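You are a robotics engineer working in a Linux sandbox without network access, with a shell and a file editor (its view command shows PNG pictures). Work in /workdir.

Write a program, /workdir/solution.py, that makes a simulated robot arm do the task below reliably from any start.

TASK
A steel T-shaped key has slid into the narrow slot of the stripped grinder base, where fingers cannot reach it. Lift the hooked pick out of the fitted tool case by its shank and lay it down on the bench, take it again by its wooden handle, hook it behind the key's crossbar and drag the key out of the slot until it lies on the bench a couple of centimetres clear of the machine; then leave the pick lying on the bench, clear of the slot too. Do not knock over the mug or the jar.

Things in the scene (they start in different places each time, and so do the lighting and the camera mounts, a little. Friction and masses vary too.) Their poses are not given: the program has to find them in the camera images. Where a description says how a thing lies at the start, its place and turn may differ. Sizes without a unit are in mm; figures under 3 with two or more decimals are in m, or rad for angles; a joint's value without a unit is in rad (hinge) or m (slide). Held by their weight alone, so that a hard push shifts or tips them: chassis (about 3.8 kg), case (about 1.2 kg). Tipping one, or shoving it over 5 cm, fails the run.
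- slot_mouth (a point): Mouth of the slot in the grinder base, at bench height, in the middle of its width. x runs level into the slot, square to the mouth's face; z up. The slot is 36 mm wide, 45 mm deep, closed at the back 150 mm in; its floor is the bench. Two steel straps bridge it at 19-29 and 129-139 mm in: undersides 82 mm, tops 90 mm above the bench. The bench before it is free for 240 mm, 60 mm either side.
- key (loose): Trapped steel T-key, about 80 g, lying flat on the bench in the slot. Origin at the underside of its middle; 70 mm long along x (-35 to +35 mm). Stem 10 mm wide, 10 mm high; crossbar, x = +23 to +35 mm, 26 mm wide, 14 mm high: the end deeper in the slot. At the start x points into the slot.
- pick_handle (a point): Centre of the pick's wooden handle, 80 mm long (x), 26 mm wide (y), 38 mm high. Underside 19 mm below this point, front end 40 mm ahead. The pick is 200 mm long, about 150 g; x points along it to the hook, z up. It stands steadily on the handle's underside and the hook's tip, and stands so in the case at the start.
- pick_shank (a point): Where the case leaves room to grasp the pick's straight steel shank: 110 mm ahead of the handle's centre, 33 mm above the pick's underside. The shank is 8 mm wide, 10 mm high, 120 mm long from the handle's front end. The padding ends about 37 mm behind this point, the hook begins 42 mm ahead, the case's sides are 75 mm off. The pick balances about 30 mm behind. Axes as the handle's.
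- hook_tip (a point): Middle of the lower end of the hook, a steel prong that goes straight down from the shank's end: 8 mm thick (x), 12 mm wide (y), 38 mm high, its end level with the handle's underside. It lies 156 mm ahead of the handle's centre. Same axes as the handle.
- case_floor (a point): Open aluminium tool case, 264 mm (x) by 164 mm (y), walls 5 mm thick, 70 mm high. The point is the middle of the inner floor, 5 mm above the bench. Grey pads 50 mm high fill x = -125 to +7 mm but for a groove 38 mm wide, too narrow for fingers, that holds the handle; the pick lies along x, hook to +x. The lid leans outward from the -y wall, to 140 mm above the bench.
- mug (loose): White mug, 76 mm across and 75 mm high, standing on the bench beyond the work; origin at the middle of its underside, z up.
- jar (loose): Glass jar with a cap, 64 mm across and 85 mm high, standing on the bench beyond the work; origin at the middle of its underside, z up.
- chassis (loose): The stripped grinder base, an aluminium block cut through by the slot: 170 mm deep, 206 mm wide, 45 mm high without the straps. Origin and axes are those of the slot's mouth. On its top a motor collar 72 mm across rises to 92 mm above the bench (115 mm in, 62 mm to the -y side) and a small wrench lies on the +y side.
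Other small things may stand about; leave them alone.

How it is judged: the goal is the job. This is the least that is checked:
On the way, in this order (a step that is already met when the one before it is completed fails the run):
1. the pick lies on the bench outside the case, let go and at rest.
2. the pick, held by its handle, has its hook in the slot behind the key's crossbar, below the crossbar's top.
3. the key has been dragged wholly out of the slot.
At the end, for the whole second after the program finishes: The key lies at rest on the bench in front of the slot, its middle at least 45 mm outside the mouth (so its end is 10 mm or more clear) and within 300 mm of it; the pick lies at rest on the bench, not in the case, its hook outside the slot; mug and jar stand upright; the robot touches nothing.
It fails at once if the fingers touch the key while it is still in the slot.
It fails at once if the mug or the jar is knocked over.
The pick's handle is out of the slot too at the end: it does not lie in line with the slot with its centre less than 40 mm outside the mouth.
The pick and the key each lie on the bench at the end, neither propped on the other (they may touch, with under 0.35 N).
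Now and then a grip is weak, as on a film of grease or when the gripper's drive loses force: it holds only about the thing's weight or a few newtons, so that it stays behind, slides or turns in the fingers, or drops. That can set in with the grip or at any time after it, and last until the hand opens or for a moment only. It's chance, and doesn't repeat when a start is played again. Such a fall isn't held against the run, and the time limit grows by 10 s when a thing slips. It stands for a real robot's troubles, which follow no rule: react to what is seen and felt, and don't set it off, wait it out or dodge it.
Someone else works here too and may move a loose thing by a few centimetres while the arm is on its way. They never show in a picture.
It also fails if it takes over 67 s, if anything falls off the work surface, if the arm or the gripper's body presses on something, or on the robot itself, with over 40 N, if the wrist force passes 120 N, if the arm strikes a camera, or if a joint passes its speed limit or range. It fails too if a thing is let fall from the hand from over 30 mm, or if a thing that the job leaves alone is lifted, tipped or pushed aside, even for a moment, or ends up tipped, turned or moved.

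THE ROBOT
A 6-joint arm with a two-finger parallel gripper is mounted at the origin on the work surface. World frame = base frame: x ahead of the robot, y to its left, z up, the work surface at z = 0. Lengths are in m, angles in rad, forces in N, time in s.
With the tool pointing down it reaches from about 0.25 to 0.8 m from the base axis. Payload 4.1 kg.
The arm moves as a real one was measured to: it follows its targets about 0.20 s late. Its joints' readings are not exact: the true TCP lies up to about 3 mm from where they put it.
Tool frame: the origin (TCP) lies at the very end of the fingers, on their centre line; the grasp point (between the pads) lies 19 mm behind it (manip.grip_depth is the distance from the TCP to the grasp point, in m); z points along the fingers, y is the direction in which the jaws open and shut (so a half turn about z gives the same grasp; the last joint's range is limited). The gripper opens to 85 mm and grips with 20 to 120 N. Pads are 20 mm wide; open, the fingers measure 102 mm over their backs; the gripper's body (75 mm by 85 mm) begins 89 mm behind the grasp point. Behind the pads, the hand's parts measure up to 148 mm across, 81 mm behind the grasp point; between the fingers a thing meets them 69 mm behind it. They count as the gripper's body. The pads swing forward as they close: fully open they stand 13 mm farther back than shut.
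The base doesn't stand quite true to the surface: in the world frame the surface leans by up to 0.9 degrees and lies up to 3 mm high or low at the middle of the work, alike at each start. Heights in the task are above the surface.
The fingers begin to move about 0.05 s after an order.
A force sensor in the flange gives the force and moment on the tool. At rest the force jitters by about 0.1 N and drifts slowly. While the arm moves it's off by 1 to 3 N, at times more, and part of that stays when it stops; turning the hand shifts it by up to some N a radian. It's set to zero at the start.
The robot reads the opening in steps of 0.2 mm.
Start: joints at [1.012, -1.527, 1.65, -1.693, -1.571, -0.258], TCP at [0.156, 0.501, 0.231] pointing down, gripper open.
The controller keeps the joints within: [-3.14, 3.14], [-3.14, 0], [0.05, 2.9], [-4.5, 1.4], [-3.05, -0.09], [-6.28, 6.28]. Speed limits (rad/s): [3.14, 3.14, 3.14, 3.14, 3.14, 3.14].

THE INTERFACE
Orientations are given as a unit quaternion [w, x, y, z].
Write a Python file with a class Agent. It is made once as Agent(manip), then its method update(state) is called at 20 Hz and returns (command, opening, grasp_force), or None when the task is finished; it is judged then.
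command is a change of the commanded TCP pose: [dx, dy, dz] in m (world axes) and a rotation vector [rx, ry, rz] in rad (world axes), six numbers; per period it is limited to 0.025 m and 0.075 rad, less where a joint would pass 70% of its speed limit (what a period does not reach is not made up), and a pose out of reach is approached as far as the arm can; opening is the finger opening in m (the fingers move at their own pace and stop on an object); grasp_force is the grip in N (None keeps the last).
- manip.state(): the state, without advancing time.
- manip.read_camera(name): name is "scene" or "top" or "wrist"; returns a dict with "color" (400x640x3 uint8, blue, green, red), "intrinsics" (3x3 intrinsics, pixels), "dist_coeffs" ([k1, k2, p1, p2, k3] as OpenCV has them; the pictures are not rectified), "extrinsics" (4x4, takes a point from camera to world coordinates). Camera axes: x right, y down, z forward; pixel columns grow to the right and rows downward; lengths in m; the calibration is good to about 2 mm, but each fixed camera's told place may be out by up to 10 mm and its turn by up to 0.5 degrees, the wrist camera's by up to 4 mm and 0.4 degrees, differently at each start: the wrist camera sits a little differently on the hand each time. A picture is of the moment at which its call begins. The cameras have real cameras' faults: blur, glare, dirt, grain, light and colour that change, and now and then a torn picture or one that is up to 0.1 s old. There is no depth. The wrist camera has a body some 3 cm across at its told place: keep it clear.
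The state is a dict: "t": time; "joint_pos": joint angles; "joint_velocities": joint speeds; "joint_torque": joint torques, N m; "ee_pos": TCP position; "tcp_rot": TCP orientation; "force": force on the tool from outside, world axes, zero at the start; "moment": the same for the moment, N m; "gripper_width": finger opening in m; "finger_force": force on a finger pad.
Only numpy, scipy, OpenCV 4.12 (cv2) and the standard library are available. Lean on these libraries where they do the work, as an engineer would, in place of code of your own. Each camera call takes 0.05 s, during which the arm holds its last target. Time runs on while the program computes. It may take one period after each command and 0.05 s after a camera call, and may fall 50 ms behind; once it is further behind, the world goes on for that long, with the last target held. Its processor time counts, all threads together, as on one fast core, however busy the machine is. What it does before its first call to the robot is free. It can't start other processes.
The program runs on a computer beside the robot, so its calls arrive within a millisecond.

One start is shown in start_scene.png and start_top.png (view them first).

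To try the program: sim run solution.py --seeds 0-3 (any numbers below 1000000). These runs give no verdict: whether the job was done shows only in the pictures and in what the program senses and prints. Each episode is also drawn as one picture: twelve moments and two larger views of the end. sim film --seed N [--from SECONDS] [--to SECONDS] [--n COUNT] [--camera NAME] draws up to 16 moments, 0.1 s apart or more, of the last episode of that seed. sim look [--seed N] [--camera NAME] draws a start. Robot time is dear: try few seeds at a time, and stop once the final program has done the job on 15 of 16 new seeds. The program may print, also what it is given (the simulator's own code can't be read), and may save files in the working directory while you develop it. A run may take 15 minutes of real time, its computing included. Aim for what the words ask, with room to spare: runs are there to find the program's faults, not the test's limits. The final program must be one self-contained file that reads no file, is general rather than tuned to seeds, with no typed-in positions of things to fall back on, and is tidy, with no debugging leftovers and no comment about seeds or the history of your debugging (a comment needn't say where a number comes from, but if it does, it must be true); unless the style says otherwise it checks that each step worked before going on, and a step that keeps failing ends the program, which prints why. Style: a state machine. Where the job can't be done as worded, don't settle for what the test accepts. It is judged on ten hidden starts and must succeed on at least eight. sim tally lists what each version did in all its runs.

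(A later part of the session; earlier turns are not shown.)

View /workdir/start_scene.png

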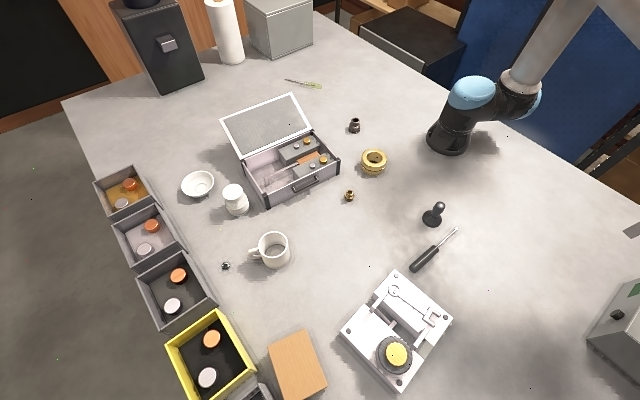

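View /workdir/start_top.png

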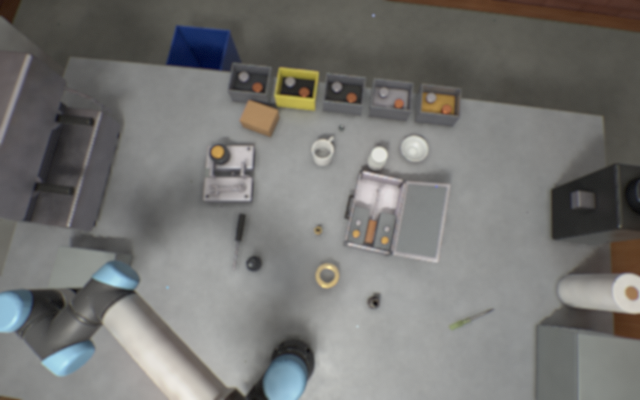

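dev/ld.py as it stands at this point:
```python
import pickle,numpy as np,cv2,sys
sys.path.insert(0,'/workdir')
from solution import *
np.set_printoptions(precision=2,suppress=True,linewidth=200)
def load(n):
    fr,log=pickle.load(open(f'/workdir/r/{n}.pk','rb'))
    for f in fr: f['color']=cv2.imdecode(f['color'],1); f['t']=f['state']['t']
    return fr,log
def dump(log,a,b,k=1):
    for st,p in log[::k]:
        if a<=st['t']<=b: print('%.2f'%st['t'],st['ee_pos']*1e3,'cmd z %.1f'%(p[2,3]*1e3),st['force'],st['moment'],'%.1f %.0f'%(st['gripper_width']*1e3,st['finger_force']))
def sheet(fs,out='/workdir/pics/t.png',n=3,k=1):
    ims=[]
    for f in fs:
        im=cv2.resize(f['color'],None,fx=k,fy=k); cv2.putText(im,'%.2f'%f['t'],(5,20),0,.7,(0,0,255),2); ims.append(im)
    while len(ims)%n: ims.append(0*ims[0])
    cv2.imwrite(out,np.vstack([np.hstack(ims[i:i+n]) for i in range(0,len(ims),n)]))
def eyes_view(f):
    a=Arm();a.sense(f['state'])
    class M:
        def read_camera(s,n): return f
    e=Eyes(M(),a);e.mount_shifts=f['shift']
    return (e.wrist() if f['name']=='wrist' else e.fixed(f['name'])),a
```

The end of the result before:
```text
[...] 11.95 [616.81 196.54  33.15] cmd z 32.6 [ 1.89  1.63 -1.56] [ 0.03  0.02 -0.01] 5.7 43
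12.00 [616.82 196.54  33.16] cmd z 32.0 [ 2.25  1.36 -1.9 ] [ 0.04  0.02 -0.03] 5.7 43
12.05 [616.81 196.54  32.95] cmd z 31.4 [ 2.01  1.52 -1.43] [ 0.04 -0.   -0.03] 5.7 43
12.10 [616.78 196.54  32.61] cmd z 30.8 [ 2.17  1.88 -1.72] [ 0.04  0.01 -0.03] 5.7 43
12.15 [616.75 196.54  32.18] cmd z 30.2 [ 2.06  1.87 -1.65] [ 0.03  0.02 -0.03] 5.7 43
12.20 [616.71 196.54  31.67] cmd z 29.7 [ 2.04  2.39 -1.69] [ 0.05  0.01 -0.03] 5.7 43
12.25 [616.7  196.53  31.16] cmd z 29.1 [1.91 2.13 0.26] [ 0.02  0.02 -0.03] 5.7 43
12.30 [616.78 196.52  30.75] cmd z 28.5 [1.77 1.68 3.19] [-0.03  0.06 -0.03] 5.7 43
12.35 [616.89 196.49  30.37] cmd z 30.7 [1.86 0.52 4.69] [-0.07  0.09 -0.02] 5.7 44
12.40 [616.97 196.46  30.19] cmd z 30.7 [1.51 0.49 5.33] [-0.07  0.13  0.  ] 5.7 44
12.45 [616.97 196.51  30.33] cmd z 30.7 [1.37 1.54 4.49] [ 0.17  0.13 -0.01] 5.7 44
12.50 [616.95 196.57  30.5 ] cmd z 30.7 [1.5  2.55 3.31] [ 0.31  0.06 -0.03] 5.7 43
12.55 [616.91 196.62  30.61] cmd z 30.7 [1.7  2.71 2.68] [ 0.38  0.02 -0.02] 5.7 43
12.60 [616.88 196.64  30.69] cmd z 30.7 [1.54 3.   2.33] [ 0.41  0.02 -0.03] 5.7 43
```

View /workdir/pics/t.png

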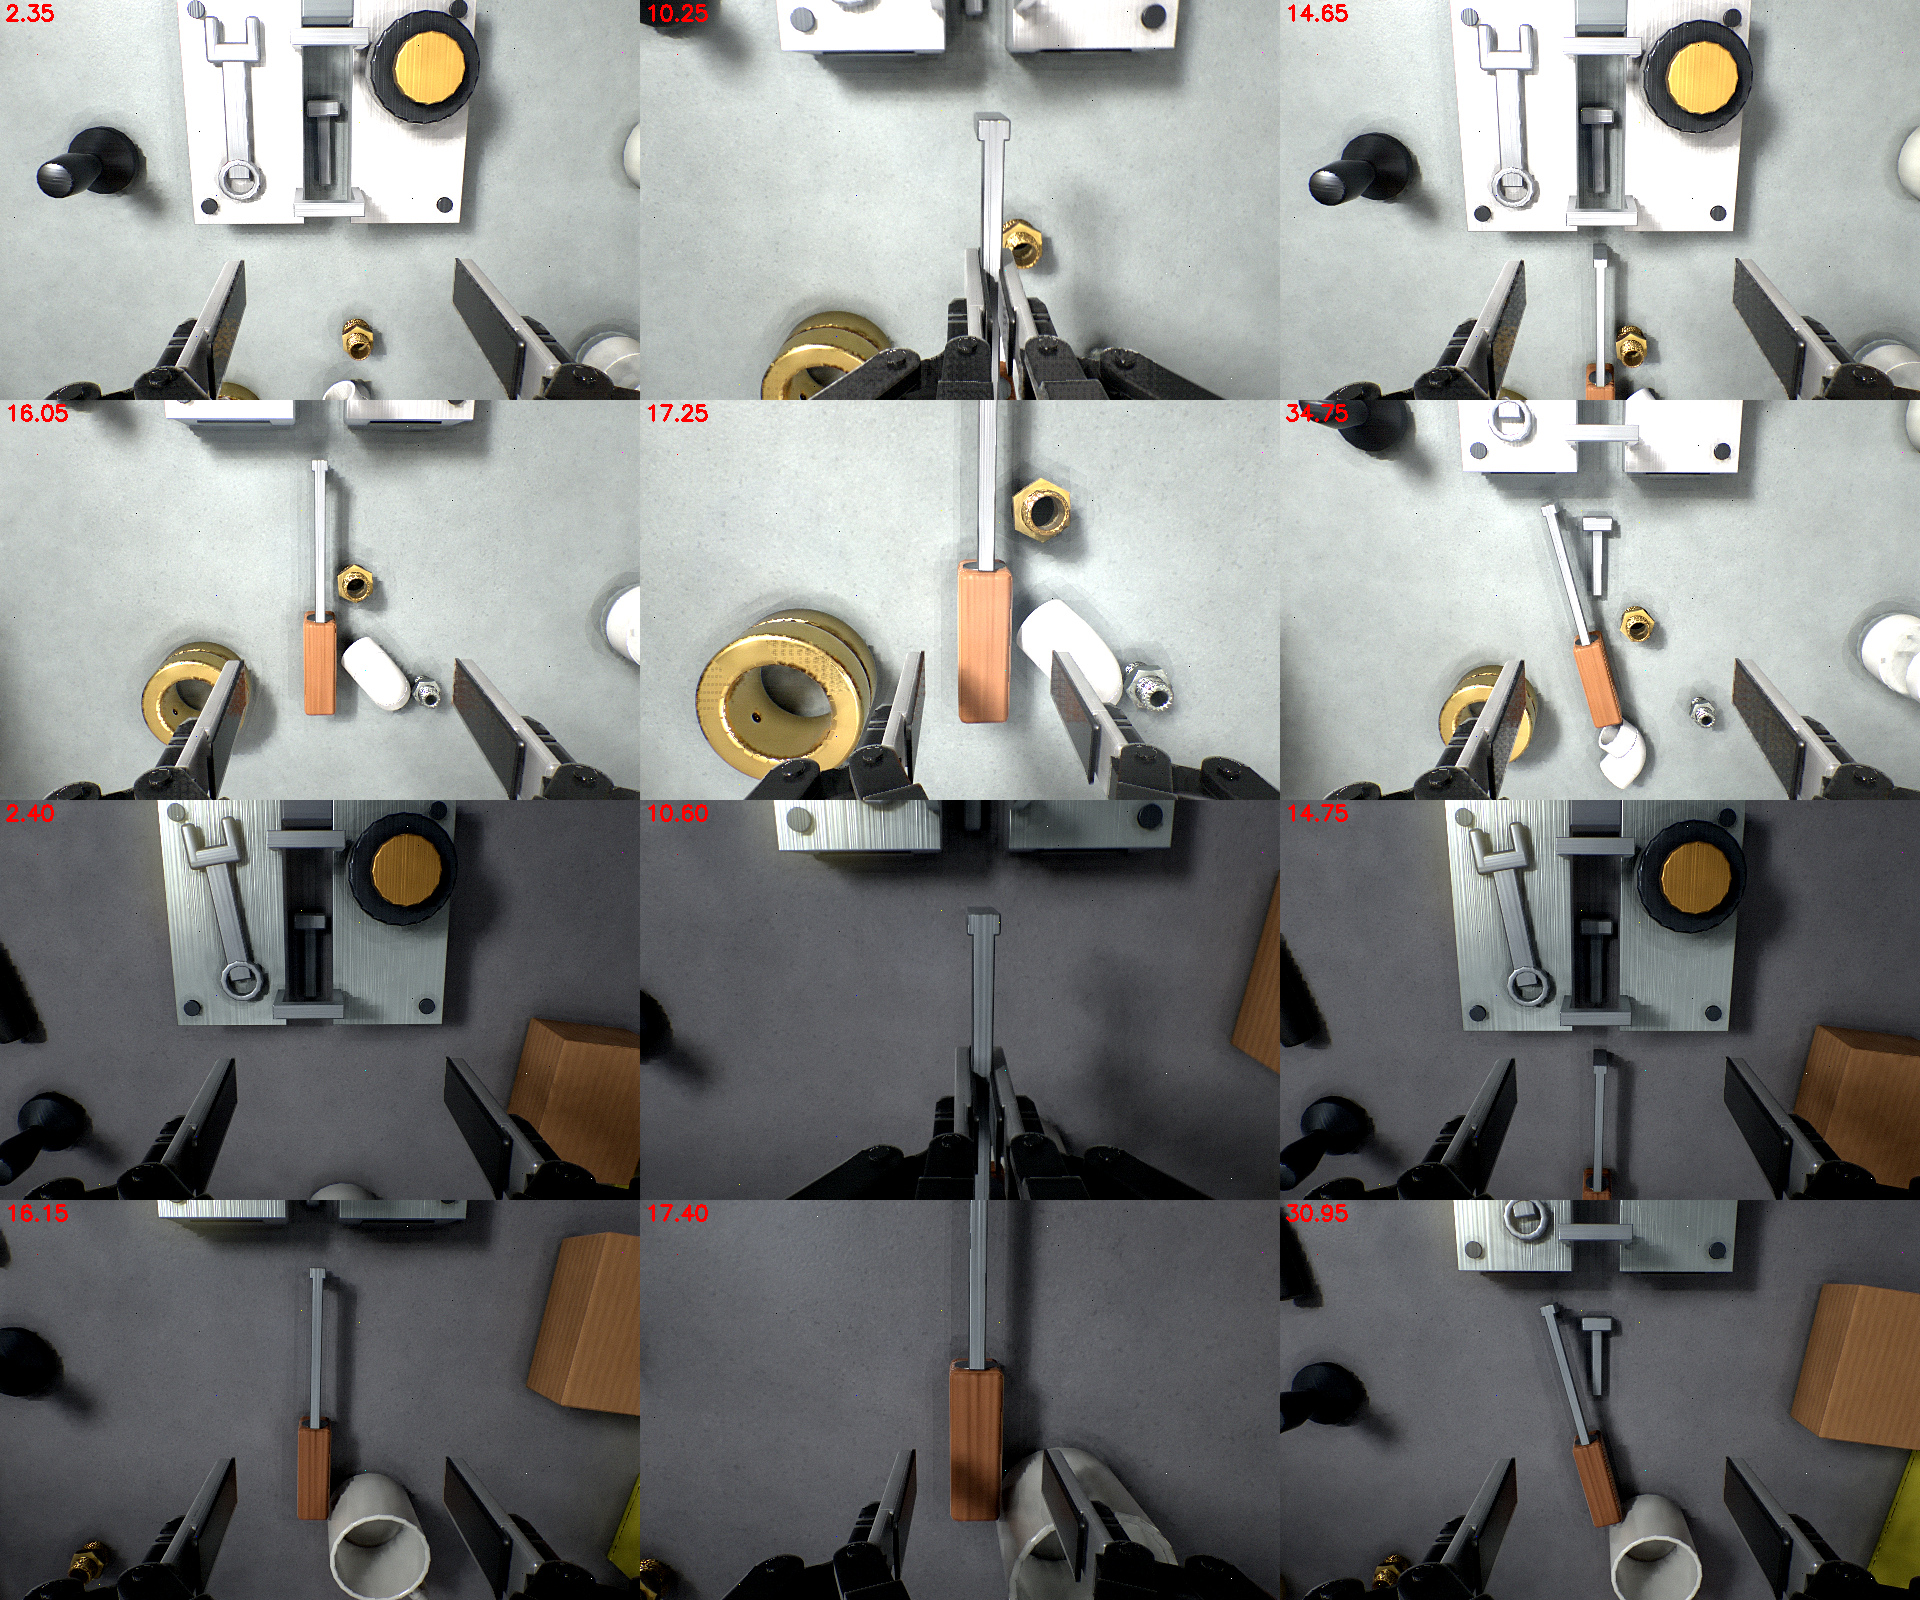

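```bash
cd /workdir; mkdir -p L; cat solution.py - > dev/lane.py <<'E'
import pickle
class Agent(Agent):
    def run(s):
        m=s.eyes.manip; D={}
        yield from s.survey()
        for n in('top','scene'): D[n]=m.read_camera(n)
        yield from s.look_from(s.chassis@pose(-100*MM,-CAMERA_SIDE,330*MM))
        s.eyes.calibrate()
        ch=s.eyes.measure(lambda v: fit_chassis(v,s.chassis),.5)
        D.update(wrist=m.read_camera('wrist'),wrist2=m.read_camera('wrist'),state=m.state(),shift=s.eyes.mount_shifts,chassis=ch,rough=s.chassis,pick=s.pick)
        print(None if ch is None else (ch[:3,3].round(4),round(np.degrees(yaw_of(ch)),1)),s.pick[:2,3].round(3),round(np.degrees(yaw_of(s.pick))), np.round(np.array(s.eyes.mount_shifts)*1e3,1).tolist())
        pickle.dump(D,open('/workdir/L/%d.pk'%(D['top']['extrinsics'][0,3]*1e6),'wb'))
        print(int(D['top']['extrinsics'][0,3]*1e6))
E
sim run dev/lane.py --seeds 0-19 | grep -v -e peaks -e printed -e drawn | paste - - - | tee L.txt
python3 - <<'E'
import sys,re; sys.path.insert(0,'dev')
from ld import *
ims=[]
for l in open('L.txt'):
    if not l.startswith('seed'): continue
    D=pickle.load(open('L/%s.pk'%l.split()[-1],'rb'))
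    v,a=eyes_view(dict(D['wrist'],name='wrist',state=D['state'],shift=D['shift']))
    im=D['wrist']['color'].copy()
    cv2.polylines(im,[v.project(apply(D['chassis'],np.array([(0,.06,0),(-.24,.06,0),(-.24,-.06,0),(0,-.06,0)]))).astype('i4')],1,(0,0,255))
    cv2.putText(im,l.split()[1],(5,25),0,.9,(0,0,255),2); ims.append(cv2.resize(im,None,fx=.75,fy=.75,interpolation=cv2.INTER_AREA))
cv2.imwrite('pics/t.png',np.vstack([np.hstack(ims[i:i+4]) for i in range(0,20,4)]))
E
```

View /workdir/pics/t.png

```text
seed 0: ran (4.25 s)	    (array([ 0.4598,  0.0941, -0.001 ]), np.float64(72.2)) [ 0.367 -0.39 ] -16 [[2.6, 1.2, -3.0], [2.3, 1.2, -3.1]]	    301742
seed 1: ran (4.25 s)	    (array([ 0.5988,  0.2866, -0.0018]), np.float64(99.9)) [ 0.462 -0.22 ] -2 [[2.4, -2.5, -2.6], [1.8, -2.6, -3.0]]	    296065
seed 2: ran (4.35 s, 0.1 s of it while the program computed)	    (array([ 0.5247,  0.1165, -0.003 ]), np.float64(74.3)) [ 0.417 -0.387] 4 [[2.3, 0.9, -1.3], [2.5, 0.9, -1.2]]	    297414
seed 3: ran (4.5 s)	    (array([ 0.5828,  0.0322, -0.0042]), np.float64(75.9)) [ 0.323 -0.309] 8 [[0.5, -0.2, -4.5], [0.4, 0.3, -3.5]]	    325989
seed 4: ran (4.1 s)	    (array([ 0.5699,  0.2324, -0.0017]), np.float64(74.3)) [ 0.372 -0.314] -4 [[-0.2, 0.3, 1.0], [-0.0, 0.3, 1.2]]	    313668
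seed 5: ran (4.4 s)	    (array([ 0.629 ,  0.1617, -0.0021]), np.float64(79.9)) [ 0.409 -0.201] 11 [[-4.0, 1.2, -0.2], [-3.6, 1.3, -0.3]]	    302112
seed 6: ran (4.2 s)	    (array([5.726e-01, 2.164e-01, 2.000e-04]), np.float64(82.8)) [ 0.468 -0.184] 10 [[0.7, 1.3, -4.9], [5.3, -0.8, -1.1]]	    292025
seed 7: ran (3.9 s)	    (array([ 0.4777,  0.2921, -0.0015]), np.float64(78.7)) [ 0.375 -0.417] 1 [[1.0, -1.0, -3.4]]	    279962
seed 8: ran (4.45 s)	    (array([ 0.5404,  0.0862, -0.0026]), np.float64(95.0)) [ 0.421 -0.303] -6 [[1.7, -1.2, -2.3], [1.9, -1.0, -3.2]]	    298184
seed 9: ran (4.45 s)	    (array([ 0.6103,  0.1354, -0.0024]), np.float64(94.7)) [ 0.462 -0.371] 12 [[0.6, 1.9, -2.6], [0.2, 1.7, -3.2]]	    315492
seed 10: ran (4.7 s)	    (array([ 0.6841,  0.0078, -0.0028]), np.float64(76.1)) [ 0.462 -0.326] 16 [[2.9, -2.5, -0.0], [1.2, -2.1, 0.9]]	    294884
seed 11: ran (4.21 s, 0.31 s of it while the program computed)	    (array([ 0.4114,  0.221 , -0.0019]), np.float64(72.5)) [ 0.406 -0.468] 13 [[3.9, 1.5, -1.0], [3.9, 1.5, -1.0]]	    307464
seed 12: ran (4.25 s)	    (array([ 0.6225,  0.2331, -0.0026]), np.float64(76.7)) [ 0.4  -0.27] -3 [[-0.4, -0.2, -4.3], [-0.5, -0.2, -4.2]]	    304372
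seed 13: ran (4.2 s)	    (array([ 0.5089,  0.1621, -0.0029]), np.float64(79.3)) [ 0.336 -0.36 ] -1 [[0.6, 2.2, -4.1], [-0.9, 2.4, -3.7]]	    322300
seed 14: ran (4.23 s, 0.12 s of it while the program computed)	    (array([ 0.4782,  0.2309, -0.0017]), np.float64(97.0)) [ 0.345 -0.357] -2 [[2.4, 0.9, -2.8], [2.5, 1.0, -2.5]]	    326822
seed 15: ran (4.25 s)	    (array([ 0.5953,  0.1543, -0.0033]), np.float64(72.8)) [ 0.446 -0.201] 13 [[0.4, -3.6, -4.6], [0.4, -3.5, -3.9]]	    330151
seed 16: ran (4.2 s)	    (array([ 0.5645,  0.1985, -0.0035]), np.float64(81.9)) [ 0.406 -0.269] 14 [[2.8, -0.4, -4.0]]	    282103
seed 17: ran (4.4 s)	    (array([ 0.54  ,  0.0766, -0.0028]), np.float64(82.3)) [ 0.393 -0.363] -21 [[-1.5, -0.4, -4.7], [-1.3, -0.3, -4.7]]	    300225
seed 18: ran (4.2 s)	    (array([ 0.6008,  0.1986, -0.0021]), np.float64(73.8)) [ 0.446 -0.296] -17 [[1.3, 0.9, -4.5], [3.0, 0.7, -5.0]]	    330184
seed 19: ran (4.4 s)	    (array([ 0.5837,  0.0886, -0.0021]), np.float64(73.1)) [ 0.492 -0.33 ] 5 [[0.9, -1.8, -1.6], [1.4, -2.1, -2.2]]	    321870
20 run
```

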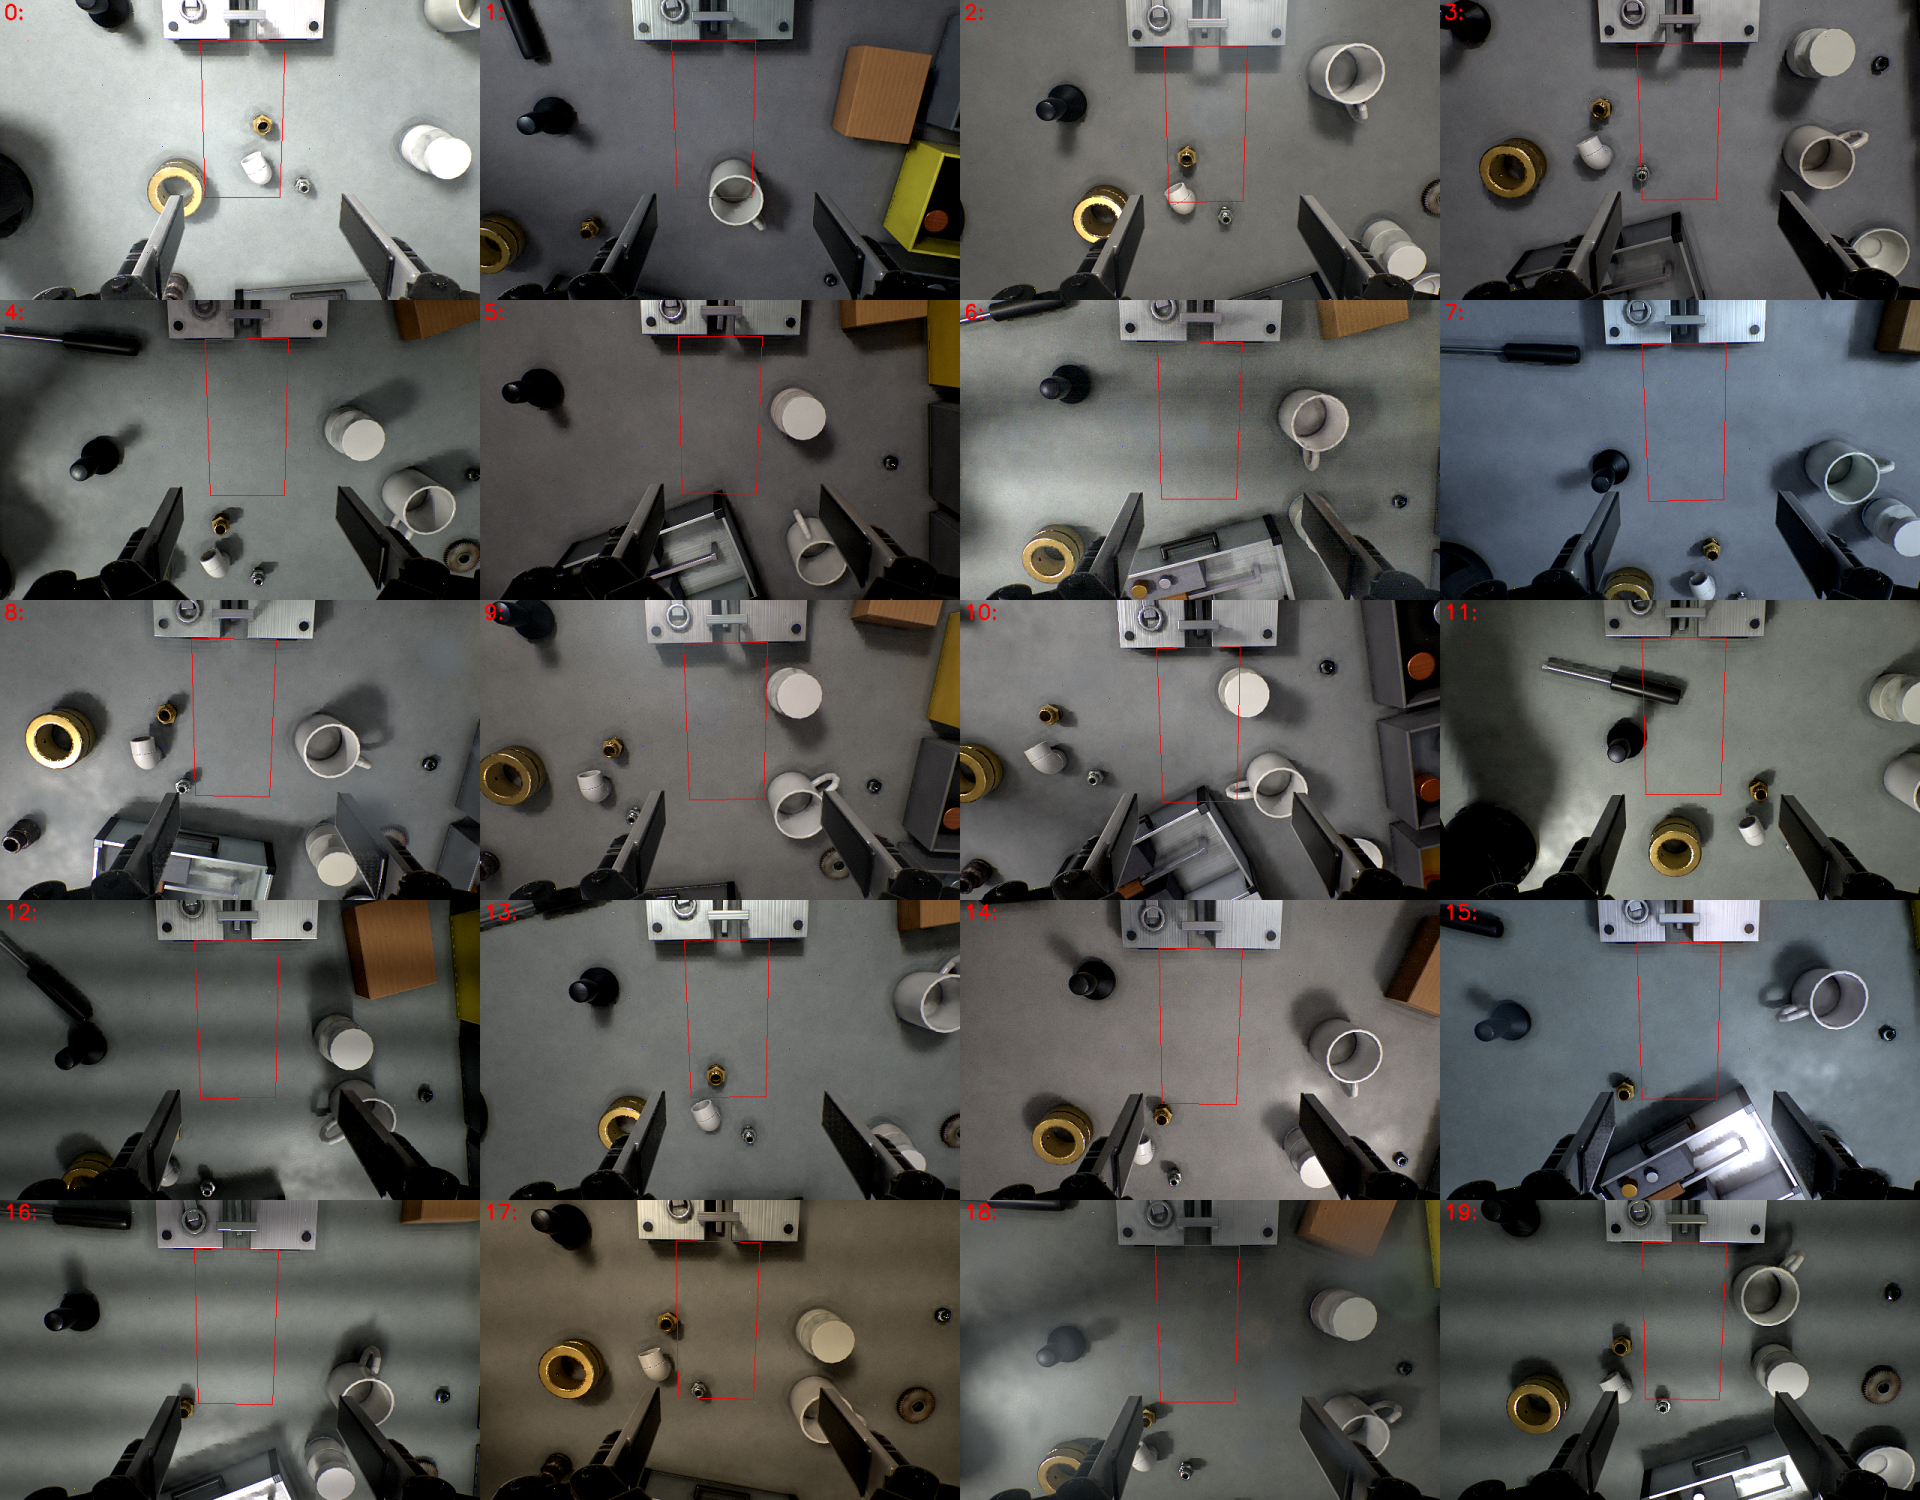

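```bash
cd /workdir; cat > dev/map.py <<'E'
import sys,re; sys.path.insert(0,'dev')
from ld import *
ims=[]
for l in open('L.txt'):
    if not l.startswith('seed'): continue
    D=pickle.load(open('L/%s.pk'%l.split()[-1],'rb'))
    v,a=eyes_view(dict(D['wrist'],name='wrist',state=D['state'],shift=D['shift']))
    c=cv2.GaussianBlur(cv2.medianBlur(v.color,3),(0,0),1.0)
    b,g,r=cv2.split(c); L=np.log((b+2*g+r)/4+15)
    gx,gy=[cv2.Sobel(L,-1,*o,scale=1/8) for o in((1,0),(0,1))]
    m=np.hypot(gx,gy); nz=np.median(m); print(l.split()[1],nz)
    im=(255*(v.color/255)**.7).astype('u1')
    for th,col in((.015,(255,128,0)),(.025,(0,255,0)),(.04,(0,255,255)),(.06,(0,0,255))): im[m>th]=col
    im[v.clear==0]//=2
    cv2.putText(im,l.split()[1],(5,25),0,.9,(0,0,255),2); ims.append(cv2.resize(im,None,fx=.75,fy=.75,interpolation=cv2.INTER_AREA))
cv2.imwrite('pics/t.png',np.vstack([np.hstack(ims[i:i+4]) for i in range(0,20,4)]))
E
python3 dev/map.py | xargs
```

View /workdir/pics/t.png

```text
0: 0.0052722143 1: 0.008189578 2: 0.0054617543 3: 0.007827081 4: 0.008145237 5: 0.007675958 6: 0.010690512 7: 0.006399582 8: 0.0072804103 9: 0.0076283393 10: 0.010204649 11: 0.006932987 12: 0.010992352 13: 0.0060589816 14: 0.006669632 15: 0.006722682 16: 0.010854584 17: 0.007986322 18: 0.007865799 19: 0.011466464
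```

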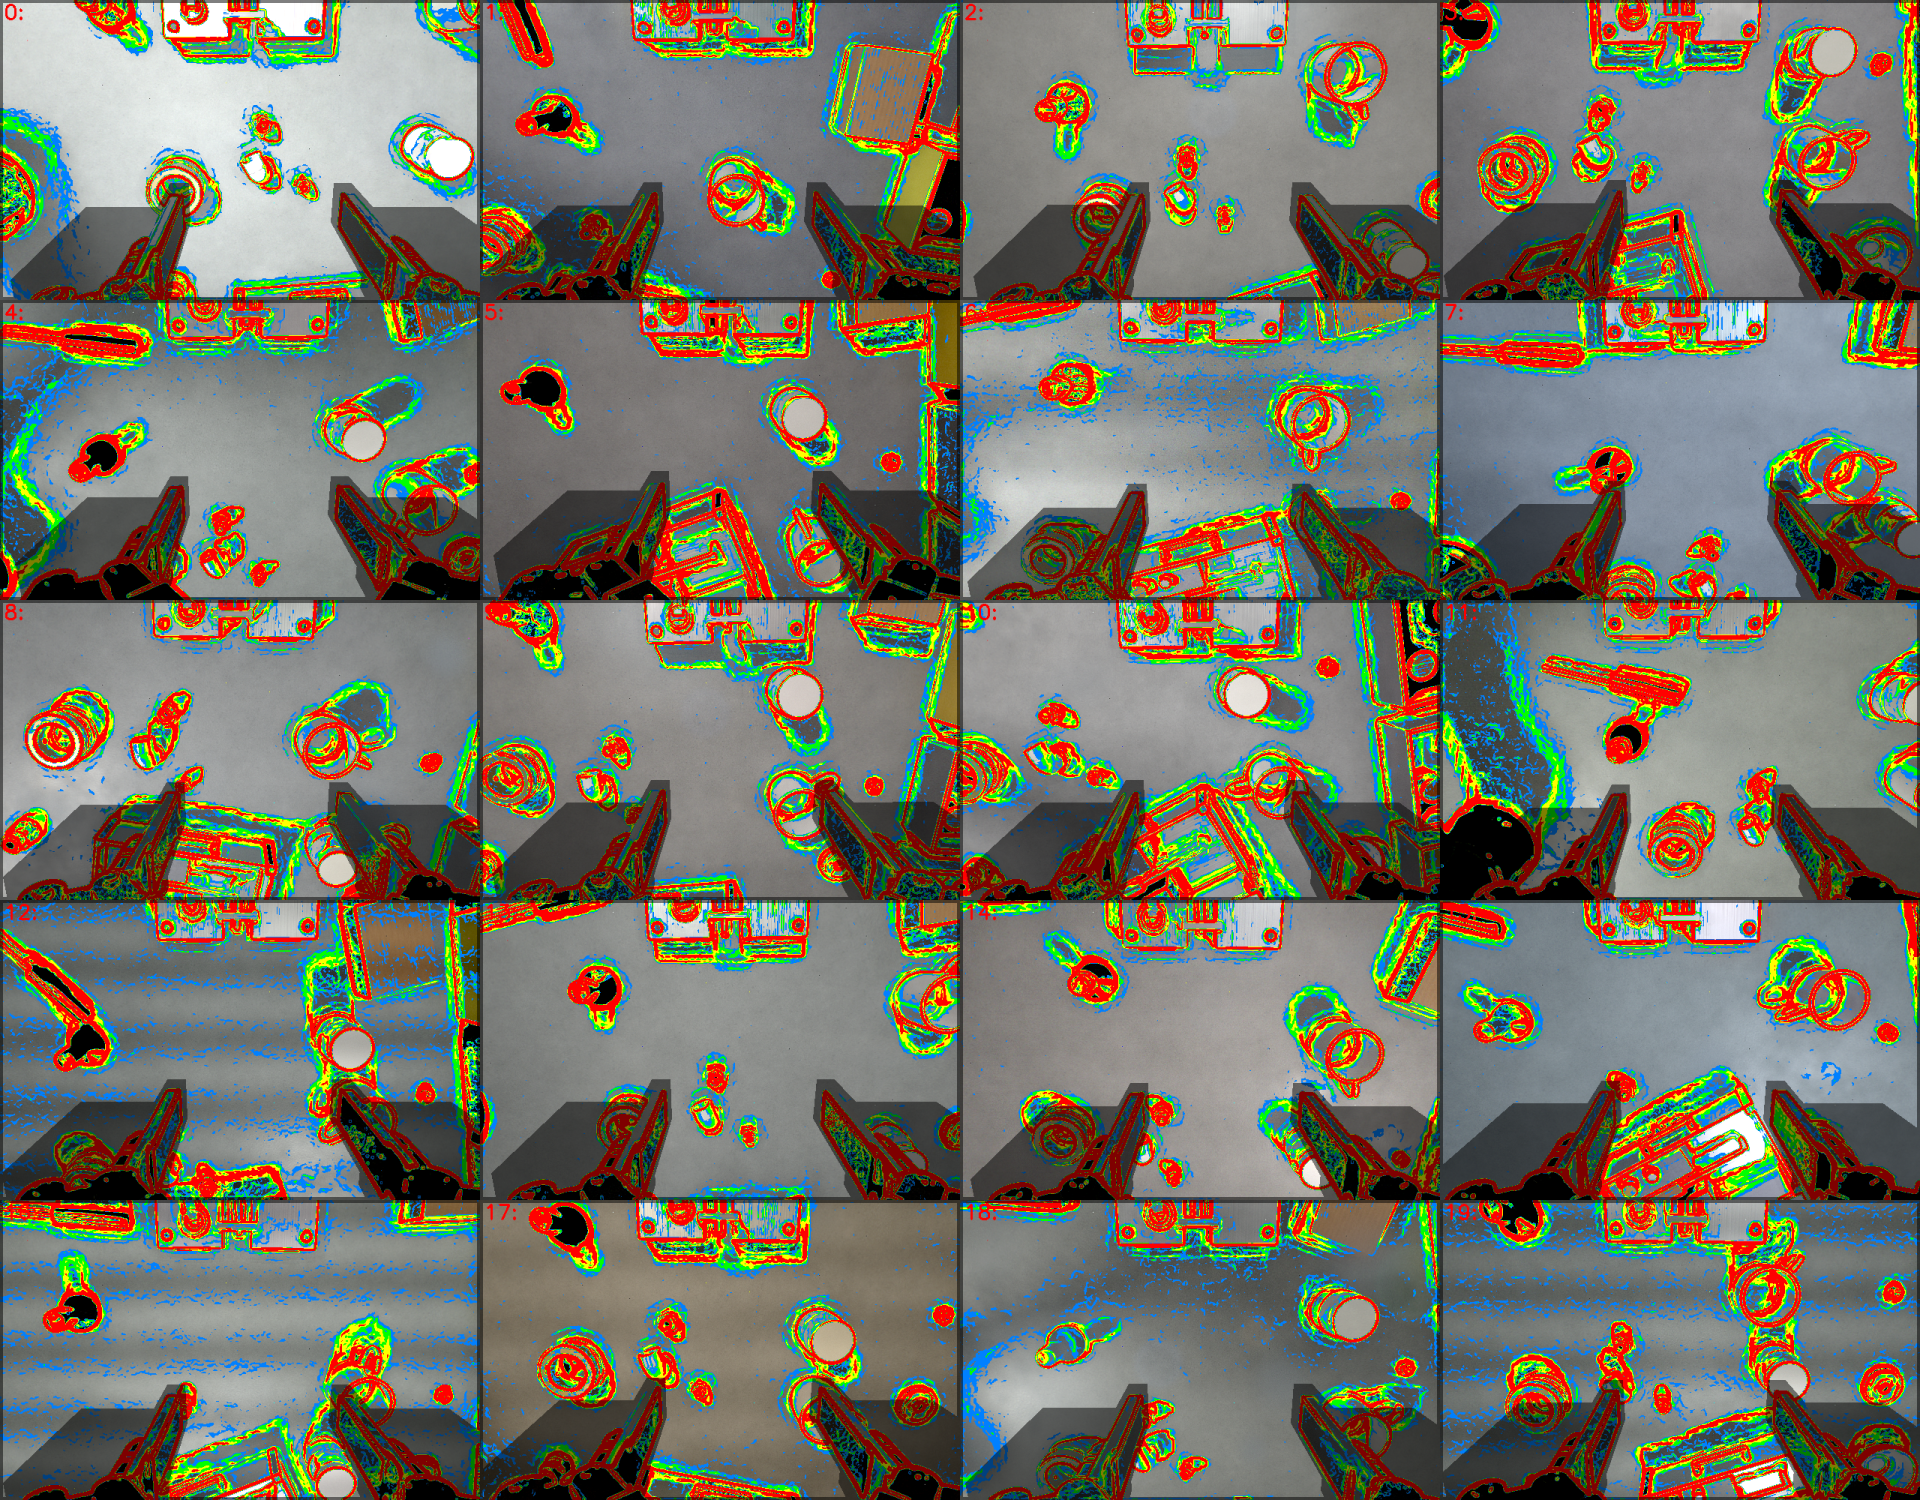

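```bash
cd /workdir; python3 - <<'E'
import sys; sys.path.insert(0,'dev')
from ld import *
fs=[]
for n,ts in(('301742',(7.7,10.2,22.5,23.2,24.8,25.9,27.5,29,30)),('296065',(7.8,18.9,22.3))):
    fr,log=load(n); w=[f for f in fr if f['name']=='wrist']
    fs+=[min(w,key=lambda f:abs(f['t']-t)) for t in ts]
sheet(fs)
fr,log=load('296065'); dump(log,18.8,29,5)
E
```

View /workdir/pics/t.png

```text
18.85 [632.77 100.78   5.03] cmd z 4.6 [1.57 1.64 4.77] [ 0.02  0.26 -0.01] 23.2 61
19.15 [632.15 100.76   8.84] cmd z 29.1 [ 1.22  1.53 -3.11] [-0.11  0.   -0.02] 23.2 61
19.40 [632.6  100.76  28.5 ] cmd z 32.6 [ 2.49  1.26 -1.64] [-0.11 -0.   -0.03] 23.2 61
19.65 [632.22 102.24  32.02] cmd z 32.4 [ 1.16  2.13 -1.26] [-0.09 -0.02 -0.01] 23.2 61
20.15 [631.15 109.38  32.23] cmd z 32.4 [ 1.6   2.24 -1.59] [-0.08 -0.02 -0.02] 23.2 61
20.65 [626.44 135.84  32.24] cmd z 32.4 [ 1.99  1.75 -1.25] [-0.05 -0.03 -0.03] 23.2 61
21.15 [621.36 164.22  32.24] cmd z 32.4 [ 2.38  2.16 -2.85] [-0.08 -0.01 -0.04] 23.2 61
21.65 [616.27 192.62  32.23] cmd z 32.4 [ 1.78  2.66 -1.35] [-0.06 -0.03 -0.02] 23.2 61
22.15 [611.2  221.01  32.24] cmd z 32.4 [ 2.06  2.69 -1.5 ] [-0.05 -0.02 -0.03] 23.2 61
22.60 [609.47 230.52  32.12] cmd z 29.5 [ 1.51  2.73 -0.67] [-0.08 -0.03 -0.03] 23.2 61
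22.85 [609.45 230.68  27.52] cmd z 22.3 [ 2.35  2.38 -1.24] [-0.08 -0.03 -0.03] 23.2 61
23.10 [609.43 230.69  20.58] cmd z 15.1 [ 1.53  2.94 -1.32] [-0.08 -0.02 -0.02] 23.2 61
23.35 [609.43 230.69  13.42] cmd z 9.4 [ 1.41  2.05 -0.92] [-0.09 -0.03 -0.02] 23.2 61
23.65 [609.4  230.66   9.51] cmd z 9.4 [ 1.75  2.81 -1.25] [-0.06 -0.03 -0.02] 23.2 61
24.15 [612.76 212.13   9.23] cmd z 9.4 [ 1.23  3.1  -0.56] [-0.06 -0.03 -0.01] 23.2 61
24.65 [617.13 187.78   9.24] cmd z 9.4 [ 2.02  3.3  -1.91] [-0.09 -0.04 -0.04] 23.2 61
25.15 [621.49 163.37   9.23] cmd z 9.4 [ 2.19  2.64 -1.14] [-0.08 -0.03 -0.02] 23.2 61
25.65 [625.86 138.97   9.23] cmd z 9.4 [ 1.74  2.66 -1.91] [-0.09 -0.02 -0.03] 23.2 61
26.15 [630.24 114.56   9.24] cmd z 9.4 [ 1.1   2.67 -1.79] [-0.09 -0.01 -0.  ] 23.2 61
26.65 [632.11 103.94   9.23] cmd z 9.4 [ 1.8   2.21 -1.34] [-0.06 -0.02 -0.03] 23.2 61
26.90 [631.33 108.35   9.23] cmd z 9.4 [ 1.73  2.77 -1.06] [-0.06 -0.02 -0.02] 23.2 61
27.15 [630.8  111.32   9.24] cmd z 9.4 [ 2.02  1.35 -1.84] [-0.09 -0.04 -0.03] 23.2 61
27.40 [630.74 111.63   9.25] cmd z 9.4 [ 2.31  3.33 -1.63] [-0.1  -0.03 -0.05] 23.2 61
27.65 [630.66 111.69   9.2 ] cmd z 9.4 [ 1.72  3.51 -1.62] [ 0.    0.12 -0.05] 23.2 61
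27.90 [630.69 111.7    9.  ] cmd z 7.6 [ 2.05  4.09 -1.37] [ 0.05  0.12 -0.06] 23.2 61
28.15 [630.68 111.72   6.7 ] cmd z 4.6 [ 2.38  4.28 -1.13] [ 0.05  0.13 -0.06] 23.2 61
28.40 [631.23 111.78   4.96] cmd z 5.0 [-0.41  3.59 11.29] [ 0.25  1.01 -0.04] 23.2 62
28.65 [630.95 111.73   5.11] cmd z 5.0 [2.99 3.04 1.11] [ 0.07 -0.18 -0.08] 23.2 61
28.90 [630.74 111.71   5.03] cmd z 5.0 [ 2.85  3.4  -0.31] [-0.   -0.02 -0.05] 47.9 0
```

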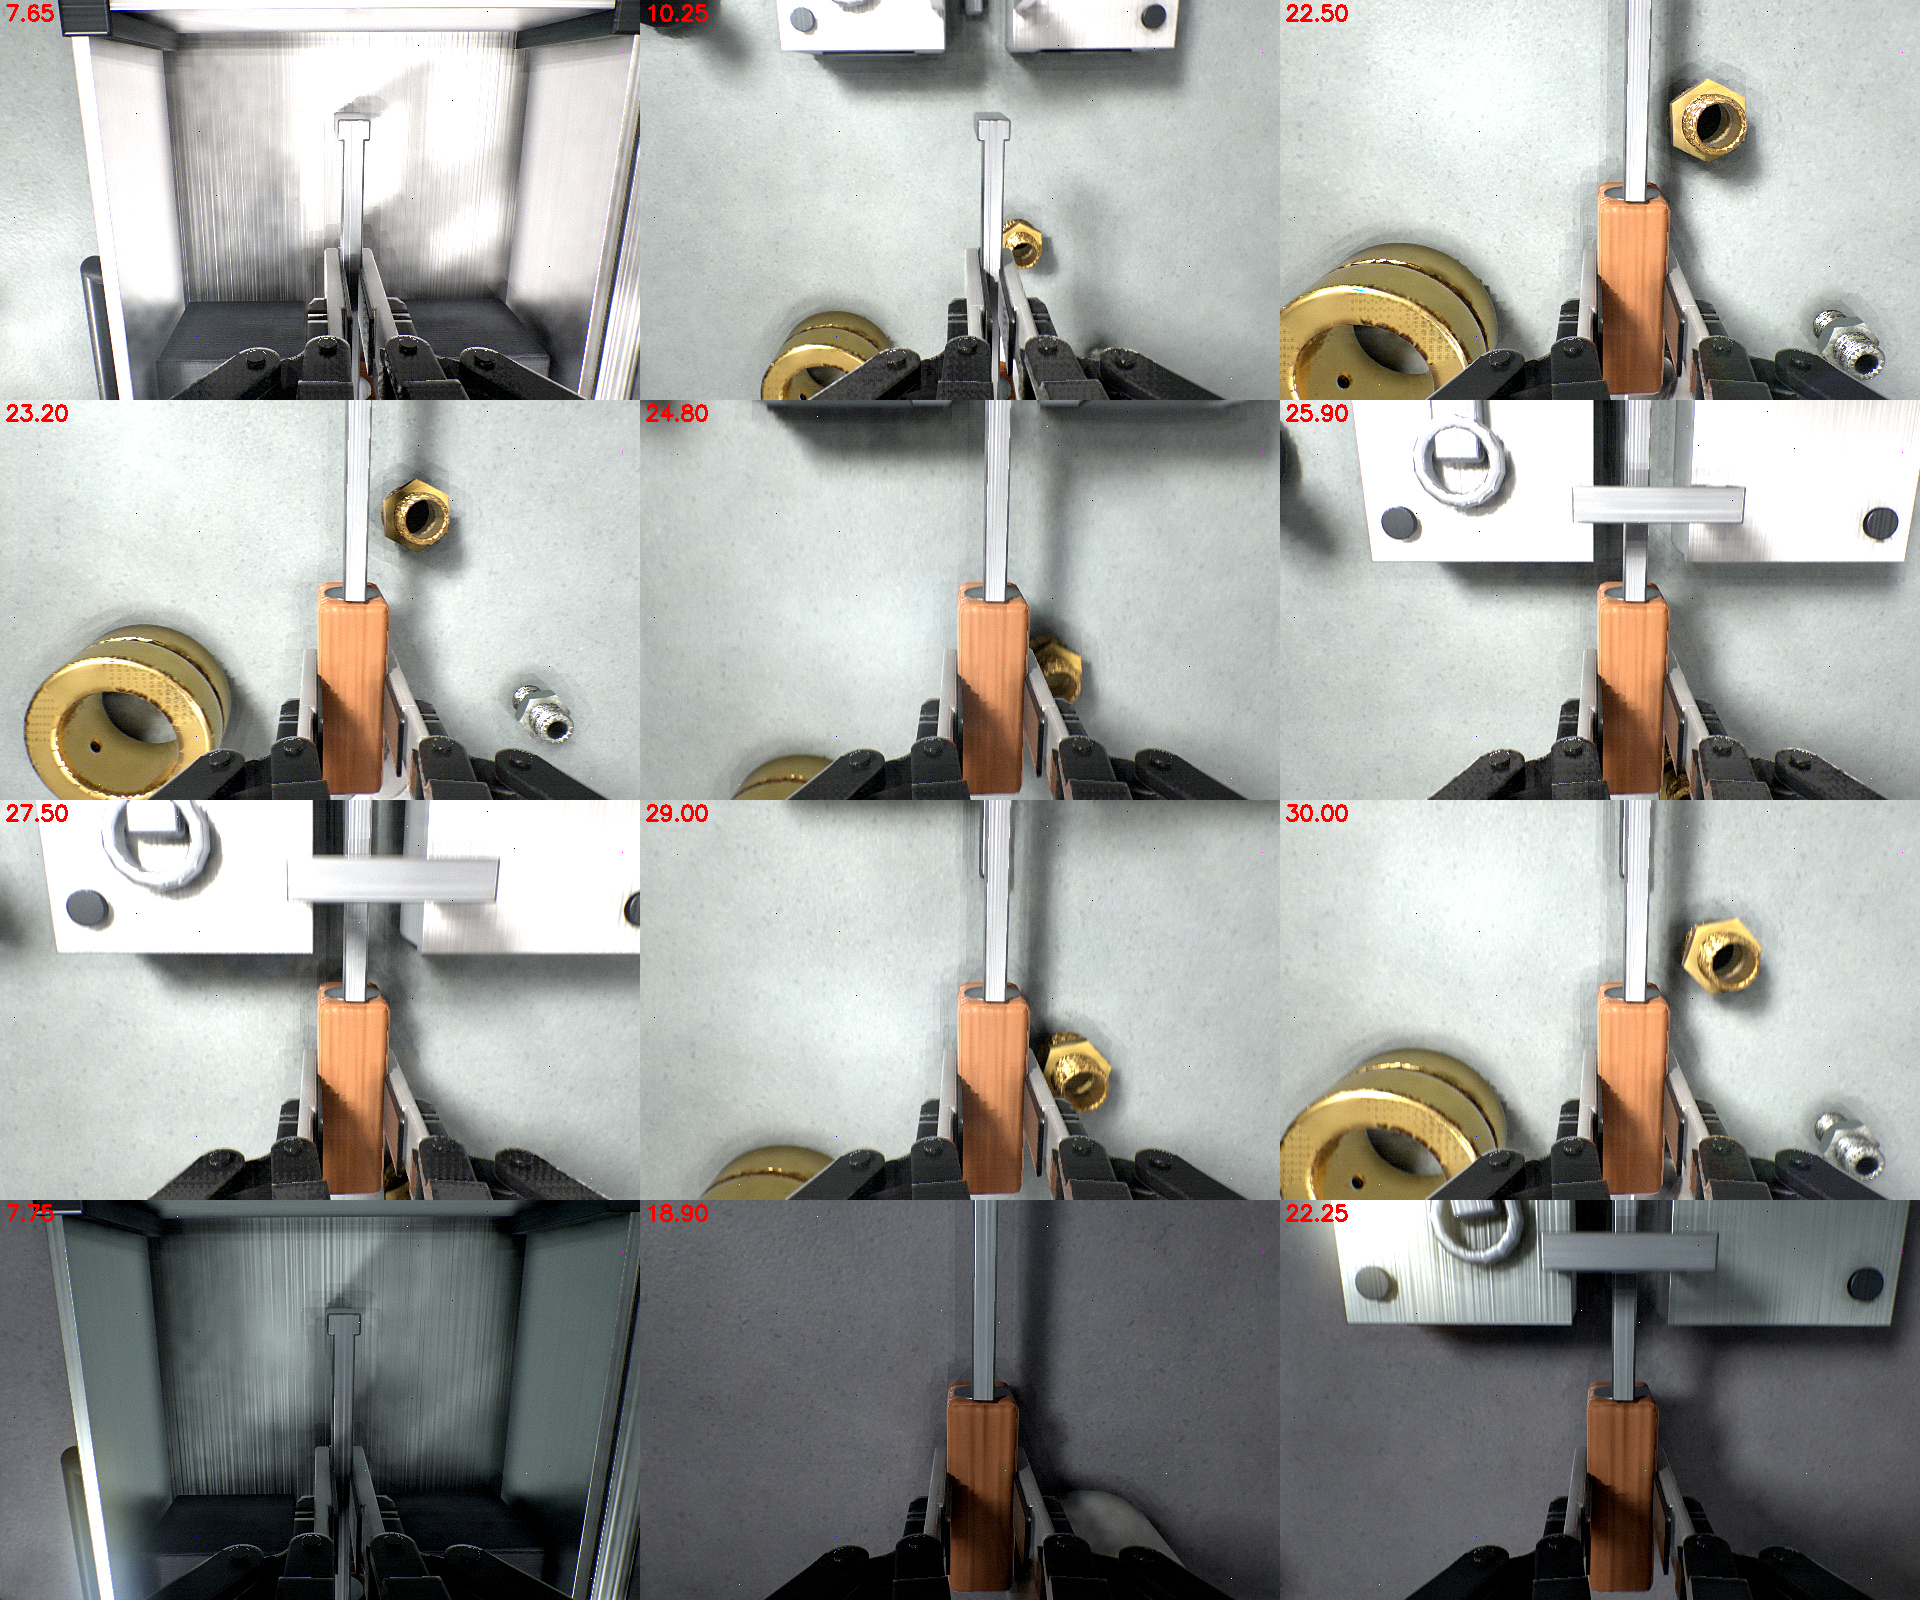

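```bash
cd /workdir; cat > dev/cal.py <<'E'
import sys; sys.path.insert(0,'dev')
from ld import *
P2=Model([line for s in (1,-1) for line in ([(10,s*42.5,13),(-10,s*42.5,13),(-10,s*42.5,48)],[(10,s*49.5,13),(10,s*49.5,48)],[(10,s*42.5,13),(10,s*49.5,13)])],13,2)
for l in open('L.txt'):
    if not l.startswith('seed'): continue
    D=pickle.load(open('L/%s.pk'%l.split()[-1],'rb')); a=Arm();a.sense(D['state']); out=[]
    for M in (PADS,P2):
      for k in('wrist','wrist2')[:1]:
        v=View(D[k],relative(a.hand,D[k]['extrinsics']))
        f=v.search(M,np.eye(4),7*MM,0,.5*MM); g=v.refine(M,f.pose,(0,1,2),(6,4,2.5)); out.append('%s %.2f'%(-g.pose[:3,3]*1e3,g.quality))
        fs=[v.refine(M,v.search(M,pose(z=z*MM),6*MM,0,.5*MM).pose,(0,1,2),(3,2.5)) for z in(-3,0,3,6)]
        g=max(fs,key=lambda f:f.quality); out.append('%s %.2f |'%(-g.pose[:3,3]*1e3,g.quality))
    print(l.split()[1],D['shift'][0]*1e3,'|',*out)
E
python3 dev/cal.py
```

```text
0: [ 2.6   1.22 -3.02] | [ 2.33  1.18 -3.11] 0.83 [ 2.34  1.17 -3.16] 0.83 | [ 2.29  1.19 -3.02] 0.80 [ 2.29  1.19 -3.02] 0.81 |
1: [ 2.44 -2.5  -2.59] | [ 1.75 -2.6  -2.97] 0.70 [ 1.75 -2.61 -3.02] 0.74 | [ 1.74 -2.6  -2.95] 0.67 [ 1.75 -2.61 -2.97] 0.71 |
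2: [ 2.3   0.89 -1.34] | [ 2.44  0.87 -1.21] 0.82 [ 2.45  0.86 -1.27] 0.82 | [ 2.86  0.81 -1.32] 0.76 [ 2.85  0.82 -1.3 ] 0.76 |
3: [ 0.47 -0.18 -4.46] | [ 0.32  0.28 -3.49] 0.79 [ 0.36  0.28 -3.58] 0.82 | [ 0.22  0.29 -3.27] 0.79 [ 0.26  0.29 -3.29] 0.77 |
4: [-0.16  0.28  0.97] | [-0.05  0.23  1.22] 0.74 [-0.06  0.22  1.24] 0.77 | [-0.16  0.22  1.45] 0.77 [-0.16  0.22  1.45] 0.77 |
5: [-3.95  1.18 -0.17] | [-3.65  1.31 -0.25] 0.81 [-2.36  1.07 -0.66] 0.82 | [-3.32  1.23 -0.52] 0.80 [-3.36  1.24 -0.52] 0.80 |
6: [ 0.73  1.31 -4.94] | [ 5.23 -0.8  -0.15] 0.64 [ 1.    1.35 -4.89] 0.81 | [3.41 0.03 2.87] 0.81 [3.43 0.03 2.89] 0.79 |
7: [ 0.95 -1.03 -3.36] | [ 0.49 -0.95 -3.18] 0.59 [ 0.84 -1.05 -3.34] 0.65 | [ 0.24 -0.91 -2.99] 0.63 [ 0.16 -0.91 -3.03] 0.66 |
8: [ 1.68 -1.15 -2.31] | [ 1.92 -1.06 -3.12] 0.77 [ 1.47 -1.27 -3.49] 0.79 | [ 1.26 -1.32 -2.7 ] 0.75 [ 1.73 -1.09 -2.32] 0.74 |
9: [ 0.64  1.87 -2.62] | [ 0.21  1.68 -3.09] 0.88 [ 0.24  1.65 -3.2 ] 0.90 | [ 0.07  1.72 -2.82] 0.88 [ 0.12  1.7  -2.8 ] 0.90 |
10: [ 2.87 -2.45 -0.04] | [ 2.16 -2.64 -0.46] 0.76 [ 2.24 -2.68 -0.5 ] 0.85 | [ 2.22 -2.65 -0.36] 0.73 [ 2.12 -2.66 -0.45] 0.79 |
11: [ 3.88  1.49 -1.02] | [ 3.89  1.47 -0.93] 0.71 [ 3.91  1.46 -0.95] 0.75 | [ 3.43  1.59 -0.57] 0.67 [ 3.48  1.57 -0.53] 0.70 |
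12: [-0.44 -0.25 -4.33] | [-0.51 -0.2  -4.18] 0.72 [-0.43 -0.23 -4.2 ] 0.73 | [-0.8  -0.12 -3.91] 0.75 [-0.77 -0.13 -3.9 ] 0.75 |
13: [ 0.57  2.24 -4.1 ] | [-0.97  2.33 -3.66] 0.76 [-0.85  2.34 -3.71] 0.81 | [-0.7   2.37 -3.72] 0.75 [-0.7   2.37 -3.75] 0.75 |
14: [ 2.38  0.93 -2.79] | [ 2.42  0.99 -2.5 ] 0.73 [ 2.43  0.99 -2.5 ] 0.73 | [ 2.29  1.02 -2.07] 0.75 [ 2.3   1.02 -2.06] 0.75 |
15: [ 0.36 -3.58 -4.61] | [ 0.31 -3.58 -3.9 ] 0.89 [ 0.3  -3.57 -3.88] 0.91 | [ 0.23 -3.56 -3.65] 0.91 [ 0.23 -3.56 -3.64] 0.93 |
16: [ 2.85 -0.43 -3.98] | [ 2.91 -0.52 -4.46] 0.69 [ 2.91 -0.53 -4.51] 0.69 | [ 2.68 -0.45 -3.78] 0.72 [ 2.8  -0.49 -3.34] 0.71 |
17: [-1.45 -0.38 -4.74] | [-1.31 -0.3  -4.61] 0.67 [-3.21 -0.38 -4.64] 0.94 | [-3.07 -0.37 -4.74] 0.83 [-2.99 -0.37 -4.75] 0.85 |
18: [ 1.3   0.91 -4.47] | [6.13 3.3  3.02] 0.50 [ 3.    0.66 -5.04] 0.87 | [ 2.43  0.83 -4.62] 0.66 [ 2.91  0.68 -4.61] 0.83 |
19: [ 0.9  -1.83 -1.65] | [ 1.4  -2.09 -2.16] 0.71 [ 1.4  -2.11 -2.35] 0.68 | [ 0.9  -1.89 -1.78] 0.60 [ 1.03 -2.54 -3.98] 0.62 |
```

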